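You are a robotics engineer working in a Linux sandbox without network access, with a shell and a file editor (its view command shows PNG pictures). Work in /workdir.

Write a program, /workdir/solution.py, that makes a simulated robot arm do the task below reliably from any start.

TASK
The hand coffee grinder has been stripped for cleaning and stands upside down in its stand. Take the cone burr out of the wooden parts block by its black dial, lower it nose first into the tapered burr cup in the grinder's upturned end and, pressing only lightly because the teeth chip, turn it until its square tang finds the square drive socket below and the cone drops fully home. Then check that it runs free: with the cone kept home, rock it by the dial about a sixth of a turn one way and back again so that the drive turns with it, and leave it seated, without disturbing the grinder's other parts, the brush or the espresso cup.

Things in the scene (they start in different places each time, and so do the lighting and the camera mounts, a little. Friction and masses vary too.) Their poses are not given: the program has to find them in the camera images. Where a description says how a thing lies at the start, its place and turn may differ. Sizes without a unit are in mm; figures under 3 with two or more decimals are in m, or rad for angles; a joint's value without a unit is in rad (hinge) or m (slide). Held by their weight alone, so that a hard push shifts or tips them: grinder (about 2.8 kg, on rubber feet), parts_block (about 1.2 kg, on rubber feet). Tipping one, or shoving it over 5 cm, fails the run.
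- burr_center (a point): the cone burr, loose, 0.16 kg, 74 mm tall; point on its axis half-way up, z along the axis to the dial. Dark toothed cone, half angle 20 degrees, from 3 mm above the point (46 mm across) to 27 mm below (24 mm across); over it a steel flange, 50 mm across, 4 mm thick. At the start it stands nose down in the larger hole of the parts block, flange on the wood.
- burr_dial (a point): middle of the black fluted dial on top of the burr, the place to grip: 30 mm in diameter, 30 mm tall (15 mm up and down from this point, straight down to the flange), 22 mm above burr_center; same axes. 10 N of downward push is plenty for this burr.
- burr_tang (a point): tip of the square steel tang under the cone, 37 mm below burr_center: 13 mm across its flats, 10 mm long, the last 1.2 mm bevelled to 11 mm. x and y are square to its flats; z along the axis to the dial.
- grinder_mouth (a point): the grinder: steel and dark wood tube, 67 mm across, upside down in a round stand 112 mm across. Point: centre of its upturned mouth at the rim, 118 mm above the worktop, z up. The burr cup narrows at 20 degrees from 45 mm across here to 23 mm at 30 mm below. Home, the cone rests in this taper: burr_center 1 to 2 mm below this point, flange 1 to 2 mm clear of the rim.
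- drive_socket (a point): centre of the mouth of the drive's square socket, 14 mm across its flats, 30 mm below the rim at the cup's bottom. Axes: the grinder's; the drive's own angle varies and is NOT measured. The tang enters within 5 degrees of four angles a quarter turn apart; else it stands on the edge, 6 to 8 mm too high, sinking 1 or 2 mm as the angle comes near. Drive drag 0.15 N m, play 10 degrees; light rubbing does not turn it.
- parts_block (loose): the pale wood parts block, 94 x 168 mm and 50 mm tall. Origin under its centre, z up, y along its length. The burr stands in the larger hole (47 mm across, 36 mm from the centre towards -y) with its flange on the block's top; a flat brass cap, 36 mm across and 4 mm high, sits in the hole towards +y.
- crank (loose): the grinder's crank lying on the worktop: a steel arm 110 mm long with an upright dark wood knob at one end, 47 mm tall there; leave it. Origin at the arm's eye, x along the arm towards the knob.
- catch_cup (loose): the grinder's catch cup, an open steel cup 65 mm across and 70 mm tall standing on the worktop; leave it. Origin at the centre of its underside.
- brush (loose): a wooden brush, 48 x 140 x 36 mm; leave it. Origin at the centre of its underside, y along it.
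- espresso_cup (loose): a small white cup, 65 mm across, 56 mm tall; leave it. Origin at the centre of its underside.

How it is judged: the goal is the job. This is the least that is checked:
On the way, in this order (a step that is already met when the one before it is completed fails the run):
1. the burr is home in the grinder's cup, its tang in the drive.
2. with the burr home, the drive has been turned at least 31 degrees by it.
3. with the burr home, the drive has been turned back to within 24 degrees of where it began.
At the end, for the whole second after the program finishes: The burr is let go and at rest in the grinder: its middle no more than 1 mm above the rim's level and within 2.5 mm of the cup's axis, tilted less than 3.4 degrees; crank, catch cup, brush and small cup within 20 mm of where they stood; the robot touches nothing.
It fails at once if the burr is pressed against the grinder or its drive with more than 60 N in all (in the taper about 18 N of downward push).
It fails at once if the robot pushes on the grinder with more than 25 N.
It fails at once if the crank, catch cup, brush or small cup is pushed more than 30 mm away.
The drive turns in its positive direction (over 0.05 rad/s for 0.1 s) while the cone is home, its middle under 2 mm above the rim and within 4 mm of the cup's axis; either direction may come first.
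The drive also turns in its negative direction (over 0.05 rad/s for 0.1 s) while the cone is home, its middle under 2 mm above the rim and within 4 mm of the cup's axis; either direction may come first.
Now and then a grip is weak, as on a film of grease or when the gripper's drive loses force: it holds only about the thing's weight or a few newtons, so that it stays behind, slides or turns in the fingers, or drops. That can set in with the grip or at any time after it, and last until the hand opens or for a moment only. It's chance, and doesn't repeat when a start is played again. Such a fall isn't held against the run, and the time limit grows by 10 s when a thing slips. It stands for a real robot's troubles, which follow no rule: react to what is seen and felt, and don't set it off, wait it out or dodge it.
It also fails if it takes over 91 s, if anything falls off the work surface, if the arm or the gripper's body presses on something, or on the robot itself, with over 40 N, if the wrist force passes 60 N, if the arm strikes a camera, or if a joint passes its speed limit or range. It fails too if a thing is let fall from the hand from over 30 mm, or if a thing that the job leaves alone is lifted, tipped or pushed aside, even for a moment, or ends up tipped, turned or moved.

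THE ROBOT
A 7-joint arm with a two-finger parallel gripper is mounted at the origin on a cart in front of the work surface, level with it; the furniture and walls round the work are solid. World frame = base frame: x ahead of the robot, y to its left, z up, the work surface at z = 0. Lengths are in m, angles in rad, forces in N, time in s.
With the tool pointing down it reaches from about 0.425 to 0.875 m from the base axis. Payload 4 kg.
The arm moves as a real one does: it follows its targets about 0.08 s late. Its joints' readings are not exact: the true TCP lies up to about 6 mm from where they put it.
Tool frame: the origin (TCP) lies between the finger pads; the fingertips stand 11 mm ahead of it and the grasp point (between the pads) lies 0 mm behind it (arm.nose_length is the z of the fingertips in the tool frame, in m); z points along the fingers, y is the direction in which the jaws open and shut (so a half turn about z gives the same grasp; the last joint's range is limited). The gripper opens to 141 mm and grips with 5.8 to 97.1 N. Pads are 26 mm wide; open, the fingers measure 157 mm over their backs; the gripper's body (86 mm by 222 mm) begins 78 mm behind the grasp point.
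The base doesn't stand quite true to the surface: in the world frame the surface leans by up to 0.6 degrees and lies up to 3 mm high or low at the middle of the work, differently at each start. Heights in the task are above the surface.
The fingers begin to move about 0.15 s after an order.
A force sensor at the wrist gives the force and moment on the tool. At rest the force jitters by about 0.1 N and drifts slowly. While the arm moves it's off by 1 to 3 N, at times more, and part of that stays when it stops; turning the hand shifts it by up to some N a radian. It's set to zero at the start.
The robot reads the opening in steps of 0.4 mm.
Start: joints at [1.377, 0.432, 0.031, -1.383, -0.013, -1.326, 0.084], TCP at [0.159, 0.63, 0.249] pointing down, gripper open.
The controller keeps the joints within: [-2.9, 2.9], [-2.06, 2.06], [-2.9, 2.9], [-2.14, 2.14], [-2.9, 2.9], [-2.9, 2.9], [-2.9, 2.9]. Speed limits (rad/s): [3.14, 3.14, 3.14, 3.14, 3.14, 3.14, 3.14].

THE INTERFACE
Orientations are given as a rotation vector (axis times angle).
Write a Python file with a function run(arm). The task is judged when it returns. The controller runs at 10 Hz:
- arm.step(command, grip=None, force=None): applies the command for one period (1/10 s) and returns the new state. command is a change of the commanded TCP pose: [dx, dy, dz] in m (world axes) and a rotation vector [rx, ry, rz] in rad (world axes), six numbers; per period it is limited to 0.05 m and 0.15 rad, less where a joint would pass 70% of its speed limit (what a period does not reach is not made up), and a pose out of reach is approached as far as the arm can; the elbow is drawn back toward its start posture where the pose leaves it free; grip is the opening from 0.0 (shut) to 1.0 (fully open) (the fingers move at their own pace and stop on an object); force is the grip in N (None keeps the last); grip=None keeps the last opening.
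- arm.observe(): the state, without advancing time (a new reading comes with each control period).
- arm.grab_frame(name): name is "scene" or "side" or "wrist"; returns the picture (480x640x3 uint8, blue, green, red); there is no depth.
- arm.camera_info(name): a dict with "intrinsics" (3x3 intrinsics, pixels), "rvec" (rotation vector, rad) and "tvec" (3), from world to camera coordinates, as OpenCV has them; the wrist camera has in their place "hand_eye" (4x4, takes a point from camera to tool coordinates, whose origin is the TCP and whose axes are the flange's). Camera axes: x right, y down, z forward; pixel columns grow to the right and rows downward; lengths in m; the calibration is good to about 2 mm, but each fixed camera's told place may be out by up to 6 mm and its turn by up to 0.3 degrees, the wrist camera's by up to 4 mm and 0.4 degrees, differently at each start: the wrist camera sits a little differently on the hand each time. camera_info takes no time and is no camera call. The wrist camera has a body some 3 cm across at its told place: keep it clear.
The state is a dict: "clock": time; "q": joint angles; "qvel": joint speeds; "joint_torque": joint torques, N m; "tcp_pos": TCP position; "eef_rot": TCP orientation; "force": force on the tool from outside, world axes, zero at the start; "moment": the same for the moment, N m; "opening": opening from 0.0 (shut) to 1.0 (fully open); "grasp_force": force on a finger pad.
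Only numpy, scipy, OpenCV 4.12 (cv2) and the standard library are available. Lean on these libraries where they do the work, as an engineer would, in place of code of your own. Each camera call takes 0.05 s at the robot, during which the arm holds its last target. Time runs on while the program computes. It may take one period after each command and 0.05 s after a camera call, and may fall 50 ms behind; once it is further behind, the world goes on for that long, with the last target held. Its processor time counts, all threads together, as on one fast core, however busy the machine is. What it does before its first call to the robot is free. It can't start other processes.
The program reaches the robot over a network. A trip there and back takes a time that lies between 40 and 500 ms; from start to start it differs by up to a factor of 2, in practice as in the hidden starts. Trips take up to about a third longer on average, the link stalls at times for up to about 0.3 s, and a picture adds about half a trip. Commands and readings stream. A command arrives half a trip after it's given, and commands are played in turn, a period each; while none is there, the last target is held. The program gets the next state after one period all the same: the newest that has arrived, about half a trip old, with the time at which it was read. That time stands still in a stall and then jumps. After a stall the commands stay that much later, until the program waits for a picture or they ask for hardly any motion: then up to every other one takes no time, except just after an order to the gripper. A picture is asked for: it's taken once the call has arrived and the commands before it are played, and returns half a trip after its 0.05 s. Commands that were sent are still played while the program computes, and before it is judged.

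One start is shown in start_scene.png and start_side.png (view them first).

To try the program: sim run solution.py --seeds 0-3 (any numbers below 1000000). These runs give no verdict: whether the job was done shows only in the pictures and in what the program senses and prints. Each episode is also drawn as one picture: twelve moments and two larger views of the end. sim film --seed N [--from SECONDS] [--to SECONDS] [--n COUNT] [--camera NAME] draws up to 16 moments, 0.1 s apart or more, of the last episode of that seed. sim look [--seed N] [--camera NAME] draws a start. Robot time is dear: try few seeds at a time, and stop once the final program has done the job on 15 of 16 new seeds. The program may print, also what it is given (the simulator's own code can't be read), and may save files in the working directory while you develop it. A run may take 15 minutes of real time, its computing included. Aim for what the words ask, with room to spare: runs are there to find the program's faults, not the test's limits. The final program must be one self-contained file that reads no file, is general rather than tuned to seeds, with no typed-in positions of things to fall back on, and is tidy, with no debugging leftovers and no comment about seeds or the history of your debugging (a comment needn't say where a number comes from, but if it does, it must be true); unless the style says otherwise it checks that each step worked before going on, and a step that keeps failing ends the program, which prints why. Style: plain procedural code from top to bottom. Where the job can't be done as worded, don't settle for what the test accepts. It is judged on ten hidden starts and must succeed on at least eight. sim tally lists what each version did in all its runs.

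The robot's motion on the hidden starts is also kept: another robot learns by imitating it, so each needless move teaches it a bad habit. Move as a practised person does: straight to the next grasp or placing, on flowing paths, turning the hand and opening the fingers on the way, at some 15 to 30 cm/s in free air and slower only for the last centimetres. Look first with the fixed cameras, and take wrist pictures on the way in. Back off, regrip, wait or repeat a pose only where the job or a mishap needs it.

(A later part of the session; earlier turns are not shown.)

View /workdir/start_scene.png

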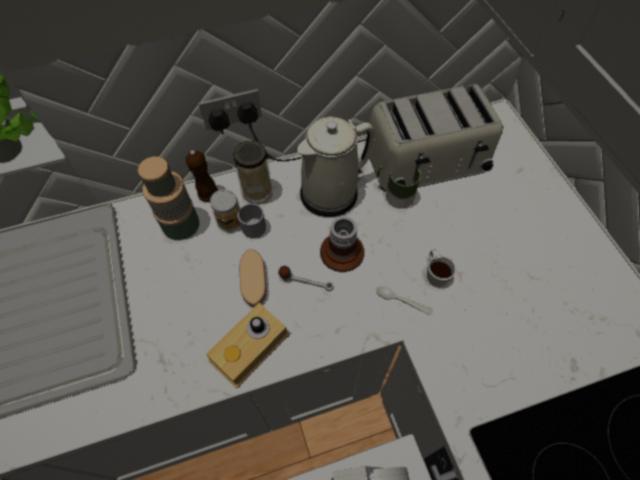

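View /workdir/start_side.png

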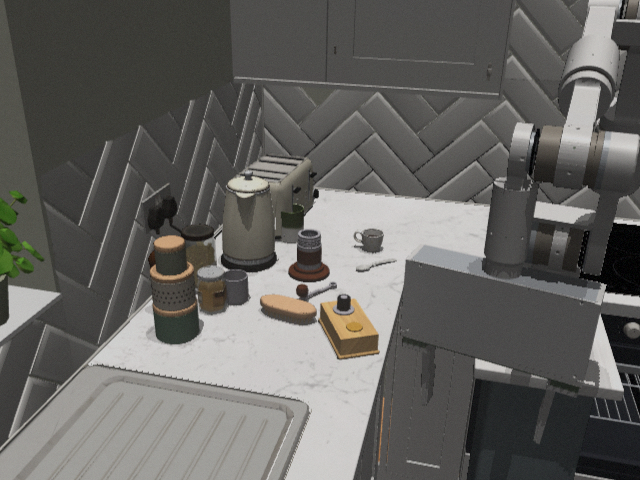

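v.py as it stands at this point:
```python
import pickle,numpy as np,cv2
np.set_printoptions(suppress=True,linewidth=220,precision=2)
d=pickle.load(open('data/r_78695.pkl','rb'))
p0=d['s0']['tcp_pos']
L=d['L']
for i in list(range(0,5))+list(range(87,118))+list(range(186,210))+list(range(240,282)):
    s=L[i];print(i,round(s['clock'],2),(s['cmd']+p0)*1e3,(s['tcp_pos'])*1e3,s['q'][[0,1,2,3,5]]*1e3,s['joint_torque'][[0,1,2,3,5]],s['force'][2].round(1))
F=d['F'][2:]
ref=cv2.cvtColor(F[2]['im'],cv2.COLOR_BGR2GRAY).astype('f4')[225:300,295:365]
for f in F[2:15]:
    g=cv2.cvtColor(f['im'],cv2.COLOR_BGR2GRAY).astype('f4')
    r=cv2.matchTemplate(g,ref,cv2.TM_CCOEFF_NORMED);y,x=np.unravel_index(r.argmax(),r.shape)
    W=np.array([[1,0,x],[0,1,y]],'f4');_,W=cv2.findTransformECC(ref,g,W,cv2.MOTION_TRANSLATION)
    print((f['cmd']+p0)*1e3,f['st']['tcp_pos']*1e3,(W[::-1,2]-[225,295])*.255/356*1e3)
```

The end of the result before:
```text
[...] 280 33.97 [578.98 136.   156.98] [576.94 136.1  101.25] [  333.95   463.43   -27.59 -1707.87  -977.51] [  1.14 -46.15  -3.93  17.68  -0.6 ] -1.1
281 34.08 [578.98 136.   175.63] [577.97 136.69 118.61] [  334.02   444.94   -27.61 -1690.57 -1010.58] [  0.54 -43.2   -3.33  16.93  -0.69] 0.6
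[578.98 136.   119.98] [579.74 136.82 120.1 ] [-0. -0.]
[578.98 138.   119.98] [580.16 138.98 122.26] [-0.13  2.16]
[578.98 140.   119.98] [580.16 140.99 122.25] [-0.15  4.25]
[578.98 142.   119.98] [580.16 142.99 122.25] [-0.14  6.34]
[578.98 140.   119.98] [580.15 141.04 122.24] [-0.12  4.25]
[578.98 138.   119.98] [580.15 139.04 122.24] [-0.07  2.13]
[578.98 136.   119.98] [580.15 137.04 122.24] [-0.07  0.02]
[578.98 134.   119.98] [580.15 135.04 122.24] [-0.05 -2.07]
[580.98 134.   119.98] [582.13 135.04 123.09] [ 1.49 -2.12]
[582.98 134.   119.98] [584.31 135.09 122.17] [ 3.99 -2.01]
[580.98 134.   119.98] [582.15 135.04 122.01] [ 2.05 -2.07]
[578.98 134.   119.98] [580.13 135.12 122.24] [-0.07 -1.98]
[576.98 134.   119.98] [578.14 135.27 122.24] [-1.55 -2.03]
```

```bash
cd /workdir; cat > v.py <<'E'
import pickle,numpy as np,cv2
from scipy.spatial.transform import Rotation as Rot
np.set_printoptions(suppress=True,linewidth=220,precision=2)
d=pickle.load(open('data/r_78695.pkl','rb'))
p0=d['s0']['tcp_pos']+np.array([1.16,1.04,2.25])/1e3
L=d['L']
for i in list(range(0,34,2))+list(range(116,176))+list(range(304,322)):
    s=L[i];R=Rot.from_rotvec(s['eef_rot']).as_matrix();print(i,round(s['clock'],2),'%6.1f'%np.degrees(np.arctan2(R[1,0],R[0,0])),R[:2,2]*1e3,(s['tcp_pos']-s['cmd']-p0)*1e3,(s['q']*1e3).round(0),s['force'],s['moment']*100)
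F=d['F'][2:]
ims=[cv2.resize(F[i]['im'][190:350,250:410],None,fx=5,fy=5,interpolation=cv2.INTER_CUBIC) for i in(2,15,18,19)]
cv2.imwrite('t.png',cv2.convertScaleAbs(np.vstack([np.hstack(ims[:2]),np.hstack(ims[2:])]),alpha=1.8))
E
python v.py
```

View /workdir/t.png

```text
0 0.69   75.9 [-1.86 -2.51] [-2.51  0.57 -1.97] [ 1375.   432.    34. -1388.   -13. -1324.    86.] [-0.14 -0.07  0.08] [-0.82  0.11  0.57]
2 0.88   75.8 [-1.35 -1.34] [-12.77  12.77   0.6 ] [ 1376.   432.    33. -1388.   -13. -1324.    86.] [-0.43 -0.05  0.2 ] [0.98 1.79 0.21]
4 1.09   74.6 [ 0.61 -0.31] [-25.37  26.79   3.92] [ 1372.   420.    20. -1407.    -9. -1315.    91.] [-0.5   0.43  0.05] [ 2.15  2.79 -0.11]
6 1.29   71.2 [ 0.87 -0.15] [-32.01  36.93   5.84] [ 1352.   397.    -5. -1449.     1. -1295.   105.] [-1.   -0.31  0.03] [1.18 2.17 0.52]
8 1.49   66.5 [0.85 0.09] [-38.59  45.43   7.3 ] [ 1323.   368.   -39. -1505.    14. -1269.   123.] [1.11 0.83 0.13] [ 1.03 -2.22 -0.78]
10 1.69   60.7 [1.05 0.22] [-44.06  52.02   8.4 ] [ 1284.   337.   -79. -1565.    27. -1240.   141.] [ 1.13 -0.65 -0.75] [-0.06 -2.31 -0.15]
12 1.89   54.2 [1.28 0.25] [-47.92  56.59   9.09] [ 1234.   311.  -124. -1621.    39. -1212.   156.] [ 3.39 -0.26  0.28] [-0.24 -6.99 -1.29]
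14 2.09   47.0 [1.57 0.21] [-50.01  59.     9.46] [ 1171.   292.  -171. -1667.    52. -1185.   167.] [ 2.65 -0.61 -0.36] [-2.71 -9.01 -2.02]
16 2.29   39.5 [1.9  0.17] [-50.33  59.24   9.55] [ 1094.   286.  -217. -1699.    65. -1162.   171.] [ 4.1  -0.66  0.37] [ -5.12 -11.66  -2.36]
18 2.49   31.8 [4.38 3.68] [-48.9   57.27  11.84] [ 1007.   289.  -258. -1712.    80. -1145.   171.] [ 2.32 -2.2  -0.85] [-10.21 -13.83  -3.42]
20 2.69   24.5 [2.76 1.94] [-47.15  52.04   9.97] [  912.   309.  -290. -1713.    96. -1130.   167.] [ 3.22 -3.01 -0.82] [-12.95 -12.72  -2.97]
22 2.89   17.6 [-2.21 -1.19] [-44.25  44.69   8.38] [  815.   339.  -312. -1696.   114. -1127.   164.] [ 4.38 -5.01  0.63] [-13.65 -16.62  -3.95]
24 3.08   11.7 [-1.82 -0.84] [-38.4  37.6   7.4] [  726.   372.  -323. -1668.   128. -1124.   163.] [ 5.42 -2.61  0.75] [-15.71 -16.77  -4.88]
26 3.28    6.3 [ 0.54 -0.86] [-27.81  23.97   5.8 ] [  640.   405.  -325. -1637.   139. -1123.   170.] [ 5.57 -6.27 -0.31] [-29.13 -21.15  -5.58]
28 3.48    2.2 [ 6.2  -1.09] [-14.97   9.8    4.26] [  577.   431.  -322. -1608.   144. -1121.   181.] [ 4.73 -4.87 -0.12] [-25.82 -16.31  -5.86]
30 3.98    0.0 [ 2.81 -0.17] [-0.29  0.58  0.02] [  523.   452.  -292. -1582.   139. -1126.   200.] [ 4.35 -5.34  0.11] [-19.52 -14.6   -5.84]
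32 4.18    0.3 [ 1.41 -1.62] [-0.73  3.29 -0.51] [  524.   452.  -285. -1581.   134. -1127.   202.] [ 4.66 -5.76 -0.32] [-19.12 -15.03  -5.9 ]
116 16.4   -0.0 [ 2.71 -1.31] [-0.01 -0.24  0.04] [  340.   439.   -39. -1692.    17. -1009.   296.] [ 4.35 -5.54 -0.07] [-19.43 -15.97  -5.56]
117 16.8    0.0 [ 2.99 -1.21] [-0.04  0.18  0.01] [  340.   439.   -38. -1692.    17. -1009.   296.] [ 4.72 -5.22  0.06] [-18.56 -15.76  -5.66]
118 16.9    0.0 [ 2.98 -1.19] [-0.15  0.06  0.  ] [  340.   439.   -38. -1692.    17. -1009.   296.] [ 4.78 -5.07 -0.04] [-18.53 -15.89  -6.35]
119 16.99    0.5 [ 2.8  -1.26] [-0.32 -0.2  -0.07] [  338.   438.   -36. -1692.    15. -1009.   289.] [ 4.61 -5.63 -0.05] [-19.91 -15.24  -6.39]
120 17.1    2.5 [ 2.78 -1.18] [-0.46 -0.38  0.  ] [  332.   437.   -28. -1693.    11. -1009.   258.] [ 5.2  -4.83  0.5 ] [-18.94 -16.63  -6.35]
121 17.18    5.1 [ 2.8  -1.03] [-0.59 -0.52  0.  ] [  325.   435.   -18. -1695.     7. -1009.   215.] [ 4.19 -4.45 -0.27] [-16.72 -15.25  -5.36]
122 17.29    9.4 [ 3.02 -0.76] [-0.59 -0.59  0.02] [  313.   433.    -2. -1698.    -1. -1008.   148.] [ 4.29 -4.49 -0.23] [-15.21 -15.85  -5.86]
123 17.4   14.8 [ 3.08 -0.46] [-0.6  -0.62  0.02] [  299.   430.    16. -1701.   -10. -1008.    61.] [ 3.86 -3.99 -0.38] [-14.63 -14.88  -4.9 ]
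124 17.5   20.3 [ 3.12 -0.15] [-0.59 -0.63  0.03] [  286.   427.    35. -1704.   -19. -1008.   -27.] [ 4.12 -3.17 -0.41] [-13.71 -13.89  -3.72]
125 17.59   25.5 [3.13 0.12] [-0.56 -0.64  0.04] [  273.   425.    52. -1707.   -26. -1008.  -112.] [ 3.61 -2.17 -0.84] [-10.46 -11.71  -3.26]
126 17.7   31.7 [3.12 0.46] [-0.46 -0.56  0.05] [  259.   423.    71. -1709.   -35. -1008.  -211.] [ 2.59 -2.1  -0.09] [ -6.12 -11.16  -2.64]
127 17.8   36.8 [3.14 0.74] [-0.32 -0.46  0.05] [  248.   421.    85. -1712.   -41. -1008.  -295.] [ 3.51 -1.83  0.58] [-5.54 -9.91 -1.53]
128 17.9   41.0 [3.19 1.  ] [-0.14 -0.31  0.06] [  240.   420.    96. -1713.   -46. -1008.  -363.] [ 3.25 -0.85 -0.52] [ -5.12 -10.08  -1.3 ]
129 18.0   44.0 [3.25 1.2 ] [ 0.04 -0.18  0.06] [  235.   419.   103. -1714.   -49. -1008.  -413.] [ 2.45 -0.83  0.02] [-4.3  -8.94 -0.59]
130 18.1   45.5 [3.25 1.28] [ 0.09 -0.12  0.06] [  234.   419.   104. -1714.   -50. -1008.  -439.] [ 2.51 -1.37  0.04] [-4.31 -8.01 -1.86]
131 18.2   46.0 [3.35 0.93] [ 0.02 -0.07  0.08] [  235.   419.   103. -1714.   -50. -1008.  -447.] [ 2.64 -1.23 -0.47] [-3.02 -9.32 -1.1 ]
132 18.6   45.9 [3.23 0.9 ] [-0.87 -0.4   0.38] [  244.   419.    91. -1714.   -44. -1008.  -451.] [ 2.34 -1.31  0.1 ] [-5.57 -8.83 -1.78]
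133 18.7   45.9 [4.12 1.29] [-0.38 -0.18  0.76] [  245.   419.    90. -1713.   -43. -1008.  -451.] [ 2.85 -1.38 -0.32] [-4.92 -8.78 -1.41]
134 18.8   45.3 [4.93 1.56] [ 0.05 -0.05  1.08] [  249.   420.    85. -1711.   -41. -1008.  -443.] [ 2.61 -0.81 -0.1 ] [-4.22 -8.64 -0.59]
135 18.9   43.8 [4.62 1.52] [0.15 0.03 0.77] [  256.   422.    76. -1709.   -37. -1008.  -420.] [ 3.21 -1.44 -0.3 ] [ -5.64 -10.4   -1.22]
136 19.0   41.3 [4.42 1.37] [0.18 0.08 0.52] [  265.   424.    63. -1706.   -31. -1008.  -381.] [ 2.65 -2.47 -0.34] [-6.38 -8.77 -1.02]
137 19.1   37.7 [4.61 1.26] [0.26 0.14 0.45] [  277.   427.    47. -1703.   -23. -1008.  -325.] [ 3.16 -1.9   0.11] [ -5.59 -10.72  -1.73]
138 19.2   33.2 [4.96 1.15] [0.37 0.21 0.43] [  292.   430.    28. -1699.   -14. -1008.  -254.] [ 2.86 -2.18  0.58] [ -7.09 -10.6   -2.47]
139 19.3   28.0 [5.16 0.94] [0.44 0.27 0.43] [  307.   433.     7. -1695.    -5. -1008.  -172.] [ 2.72 -2.66 -0.12] [ -9.24 -11.2   -2.48]
140 19.39   22.7 [5.04 0.6 ] [0.39 0.28 0.41] [  323.   437.   -13. -1691.     5. -1009.   -87.] [ 3.95 -3.26 -0.61] [-13.43 -13.74  -4.72]
141 19.5   16.3 [5.01 0.31] [0.38 0.32 0.41] [  340.   441.   -37. -1686.    17. -1009.    14.] [ 4.45 -3.48 -0.03] [-12.86 -14.79  -4.15]
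142 19.6    9.8 [ 4.92 -0.02] [0.38 0.35 0.4 ] [  358.   446.   -60. -1681.    29. -1010.   118.] [ 5.06 -3.85 -0.76] [-14.84 -14.97  -5.1 ]
143 19.7    3.0 [ 4.8  -0.35] [0.37 0.38 0.39] [  376.   451.   -84. -1677.    41. -1011.   227.] [ 4.71 -5.53 -0.66] [-18.08 -15.05  -5.26]
144 19.8   -4.0 [ 4.64 -0.67] [0.37 0.43 0.38] [  393.   456.  -107. -1672.    53. -1013.   338.] [ 4.19 -5.37 -0.24] [-20.9  -15.82  -6.45]
145 19.9  -10.9 [ 4.44 -0.98] [0.36 0.45 0.37] [  409.   461.  -129. -1667.    65. -1014.   449.] [ 3.44 -7.01  0.1 ] [-22.85 -16.3   -7.65]
146 20.0  -17.5 [ 4.22 -1.24] [0.36 0.49 0.36] [  424.   466.  -150. -1663.    76. -1015.   555.] [ 4.88 -6.87 -0.42] [-24.83 -14.71  -7.55]
147 20.1  -23.7 [ 3.97 -1.48] [0.36 0.52 0.36] [  437.   470.  -169. -1659.    87. -1017.   655.] [ 4.74 -8.73 -0.29] [-27.59 -14.32  -9.01]
148 20.2  -29.4 [ 3.73 -1.67] [0.36 0.55 0.35] [  449.   474.  -185. -1655.    96. -1018.   747.] [ 3.98 -8.7   0.29] [-29.02 -13.41  -9.4 ]
149 20.29  -34.1 [ 3.52 -1.81] [0.36 0.57 0.34] [  458.   478.  -198. -1652.   103. -1019.   823.] [ 3.84 -8.69  0.2 ] [-31.16 -12.47  -9.17]
150 20.4  -38.8 [ 3.29 -1.95] [0.36 0.59 0.34] [  466.   480.  -209. -1650.   110. -1020.   900.] [ 3.56 -9.16  0.32] [-33.33 -12.54 -10.33]
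151 20.49  -42.0 [ 3.14 -2.02] [0.36 0.6  0.33] [  470.   482.  -215. -1648.   113. -1021.   952.] [ 3.   -9.45 -0.37] [-34.05 -11.98 -10.66]
152 20.6  -44.6 [ 3.   -2.09] [0.35 0.61 0.33] [  472.   483.  -218. -1648.   115. -1021.   997.] [ 3.86 -9.61 -0.07] [-33.71 -11.36 -10.48]
153 20.7  -45.8 [ 2.7  -2.08] [0.29 0.48 0.32] [  472.   483.  -218. -1648.   115. -1022.  1017.] [ 3.51 -9.25 -0.58] [-31.35 -10.13 -10.67]
154 20.8  -46.1 [ 2.12 -2.34] [0.6  0.11 0.01] [  468.   483.  -214. -1648.   112. -1022.  1024.] [ 3.14 -9.84  0.08] [-35.56  -9.97  -9.91]
155 21.19  -45.9 [ 1.12 -3.19] [ 0.78  0.24 -0.58] [  456.   480.  -196. -1650.   102. -1021.  1029.] [ 3.24 -9.68  0.27] [-34.39 -10.13  -9.89]
156 21.29  -45.9 [ 1.24 -3.09] [ 0.51  0.12 -0.32] [  456.   479.  -195. -1651.   101. -1021.  1029.] [ 3.26 -9.31 -0.03] [-34.16 -10.75  -9.64]
157 21.38  -45.3 [ 0.96 -3.05] [ 0.21  0.08 -0.19] [  452.   477.  -190. -1653.    98. -1021.  1022.] [ 2.94 -9.46  0.52] [-34.02 -10.84 -10.65]
158 21.49  -43.0 [ 0.13 -3.16] [-0.27 -0.04 -0.05] [  441.   473.  -175. -1656.    89. -1021.   989.] [ 2.83 -9.2  -0.47] [-32.69 -11.29  -9.37]
159 21.58  -39.9 [-0.78 -3.31] [-0.67 -0.17 -0.01] [  429.   469.  -158. -1660.    80. -1021.   943.] [ 3.12 -8.78 -0.42] [-33.56 -12.09  -9.77]
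160 21.69  -35.2 [-0.64 -3.2 ] [-0.71 -0.22  0.02] [  413.   464.  -135. -1664.    67. -1020.   870.] [ 3.28 -8.49  0.27] [-30.75 -12.6   -9.8 ]
161 21.79  -30.0 [-0.39 -3.04] [-0.7  -0.25  0.03] [  396.   459.  -112. -1669.    55. -1018.   791.] [ 4.13 -7.32  0.35] [-28.64 -13.96  -7.87]
162 21.89  -24.5 [-0.12 -2.87] [-0.69 -0.3   0.06] [  379.   453.   -89. -1674.    43. -1017.   704.] [ 4.43 -8.59 -0.11] [-29.51 -15.3   -8.3 ]
163 21.99  -19.1 [ 0.11 -2.67] [-0.68 -0.3   0.06] [  363.   449.   -67. -1679.    31. -1016.   619.] [ 4.34 -7.39  0.5 ] [-24.95 -15.04  -7.26]
164 22.09  -13.6 [ 0.33 -2.45] [-0.67 -0.34  0.08] [  347.   445.   -46. -1683.    20. -1015.   533.] [ 4.67 -7.04  0.27] [-23.56 -15.34  -6.72]
165 22.18   -9.2 [ 0.48 -2.3 ] [-0.66 -0.35  0.08] [  335.   441.   -29. -1687.    12. -1014.   464.] [ 4.86 -6.14 -0.85] [-22.35 -16.49  -6.61]
166 22.28   -5.1 [ 0.64 -2.11] [-0.65 -0.37  0.1 ] [  324.   438.   -14. -1690.     4. -1013.   397.] [ 4.58 -5.62 -0.13] [-19.99 -15.53  -5.32]
167 22.38   -1.9 [ 0.74 -1.97] [-0.65 -0.4   0.11] [  315.   436.    -3. -1692.    -1. -1013.   347.] [ 4.79 -4.86 -0.17] [-18.62 -17.02  -5.26]
168 22.48   -0.4 [ 1.02 -1.83] [-0.57 -0.39  0.11] [  311.   435.     2. -1693.    -4. -1012.   322.] [ 4.88 -5.3  -0.15] [-19.2  -16.2   -5.96]
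169 22.59    0.1 [ 1.82 -1.54] [-0.3  -0.25  0.08] [  311.   435.     4. -1694.    -4. -1012.   314.] [ 4.71 -5.19  0.16] [-18.31 -16.23  -5.98]
170 22.69    0.1 [ 2.25 -1.41] [-0.15 -0.21  0.08] [  311.   435.     4. -1694.    -4. -1011.   314.] [ 4.7  -5.31 -0.15] [-18.56 -16.3   -6.49]
171 22.79    0.2 [ 2.51 -1.35] [-0.09 -0.08  0.08] [  311.   435.     4. -1694.    -4. -1011.   314.] [ 4.9  -5.38 -0.37] [-19.97 -16.58  -5.77]
172 23.18    0.1 [ 2.89 -1.6 ] [-0.28 -0.17  0.9 ] [  314.   435.    -0. -1694.    -3. -1011.   314.] [ 4.53 -5.47 -0.04] [-19.42 -16.19  -6.41]
173 23.27    0.1 [ 2.86 -1.49] [-0.32 -0.14  2.72] [  314.   435.    -0. -1694.    -2. -1011.   314.] [ 4.67 -5.26 -0.16] [-19.22 -15.03  -4.88]
174 23.38    0.0 [ 3.96 -1.04] [-0.01 -0.    5.3 ] [  315.   435.    -1. -1694.    -2. -1009.   314.] [ 4.67 -5.48 -0.04] [-19.03 -14.83  -6.04]
175 23.48    0.0 [ 6.32 -0.23] [0.75 0.26 8.25] [  315.   435.    -2. -1694.    -1. -1007.   314.] [ 4.68 -5.18  0.3 ] [-18.33 -14.3   -6.01]
304 36.38   -0.5 [-0.83 -0.63] [ 1.04 31.24  2.41] [ -104.   291.  -152. -1681.    46. -1174.  -260.] [ 3.25 -5.33 -1.07] [-17.73  -9.37  -6.1 ]
305 36.48   -0.5 [-0.48 -0.89] [-1.09 19.77  2.12] [ -128.   295.  -155. -1676.    48. -1174.  -287.] [ 5.19 -5.58  0.08] [-22.19 -13.65  -6.63]
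306 36.58   -0.4 [ 1.32 -0.99] [-1.61  8.24  1.42] [ -149.   301.  -156. -1670.    49. -1172.  -311.] [ 4.85 -5.49  0.26] [-24.67 -16.79  -6.29]
307 36.67   -0.3 [ 1.9  -1.36] [-1.89  1.67  0.87] [ -161.   305.  -156. -1667.    50. -1172.  -324.] [ 5.11 -6.1  -0.41] [-24.92 -15.66  -5.74]
308 36.78   -0.3 [ 2.24 -1.26] [-1.85 -1.5   0.44] [ -168.   307.  -154. -1665.    50. -1171.  -330.] [ 4.41 -5.82 -0.06] [-25.04 -14.71  -5.89]
309 37.24    0.3 [ 2.6 -0.7] [1.25 2.48 1.22] [ -172.   307.  -140. -1665.    46. -1170.  -328.] [ 4.43 -6.02  0.16] [-22.7  -17.29  -5.64]
310 37.34    0.2 [ 2.66 -0.87] [0.93 1.54 5.01] [ -173.   307.  -140. -1665.    46. -1170.  -327.] [ 4.78 -5.47  0.41] [-19.53 -15.5   -6.5 ]
311 37.42    0.1 [ 4.2  -1.63] [ 1.33  0.49 10.55] [ -176.   307.  -138. -1665.    45. -1168.  -327.] [ 4.92 -5.65  0.08] [-19.95 -14.69  -6.13]
312 37.54    0.0 [ 8.07 -2.81] [ 2.17 -0.46 15.57] [ -180.   307.  -134. -1668.    44. -1160.  -326.] [ 4.92 -6.    0.43] [-18.63 -16.31  -5.85]
313 37.64    0.0 [ 6.4  -2.16] [ 1.22 -0.41 17.73] [ -183.   310.  -131. -1677.    44. -1150.  -326.] [ 4.23 -5.58  0.14] [-18.88 -15.61  -5.86]
314 37.74   -0.0 [ 4.88 -1.67] [ 0.6  -0.29 18.11] [ -186.   315.  -128. -1687.    44. -1137.  -326.] [ 4.63 -5.46  0.74] [-18.73 -15.77  -6.2 ]
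315 37.84   -0.0 [ 3.9  -1.46] [ 0.29 -0.22 17.23] [ -188.   321.  -125. -1698.    44. -1121.  -326.] [ 4.41 -5.31  0.47] [-18.61 -16.09  -5.9 ]
316 37.94   -0.0 [ 3.23 -1.42] [ 0.1  -0.19 15.13] [ -190.   328.  -122. -1708.    44. -1105.  -326.] [ 4.79 -5.37  0.84] [-17.33 -15.95  -5.83]
317 38.04   -0.0 [ 2.84 -1.42] [-0.   -0.16 11.77] [ -193.   334.  -120. -1717.    44. -1090.  -326.] [ 4.29 -5.    0.29] [-17.61 -16.19  -5.84]
318 38.14   -0.0 [ 2.65 -1.35] [-0.05 -0.1   7.09] [ -195.   339.  -117. -1725.    44. -1077.  -326.] [ 4.39 -5.19 -0.07] [-20.21 -17.86  -6.72]
319 38.23    0.0 [ 2.63 -1.14] [-0.06 -0.    2.96] [ -196.   342.  -115. -1731.    44. -1068.  -326.] [ 5.04 -6.04  0.37] [-20.1  -18.55  -6.26]
320 38.33    0.0 [ 2.67 -0.87] [-0.05  0.13  0.53] [ -198.   344.  -112. -1734.    43. -1063.  -325.] [ 5.42 -5.22 -0.17] [-18.06 -17.98  -6.14]
321 38.43    0.0 [ 2.8  -1.12] [ 0.02  0.02 -0.02] [ -200.   344.  -110. -1735.    42. -1061.  -324.] [ 5.1  -5.59  0.54] [-18.46 -17.35  -5.94]
```

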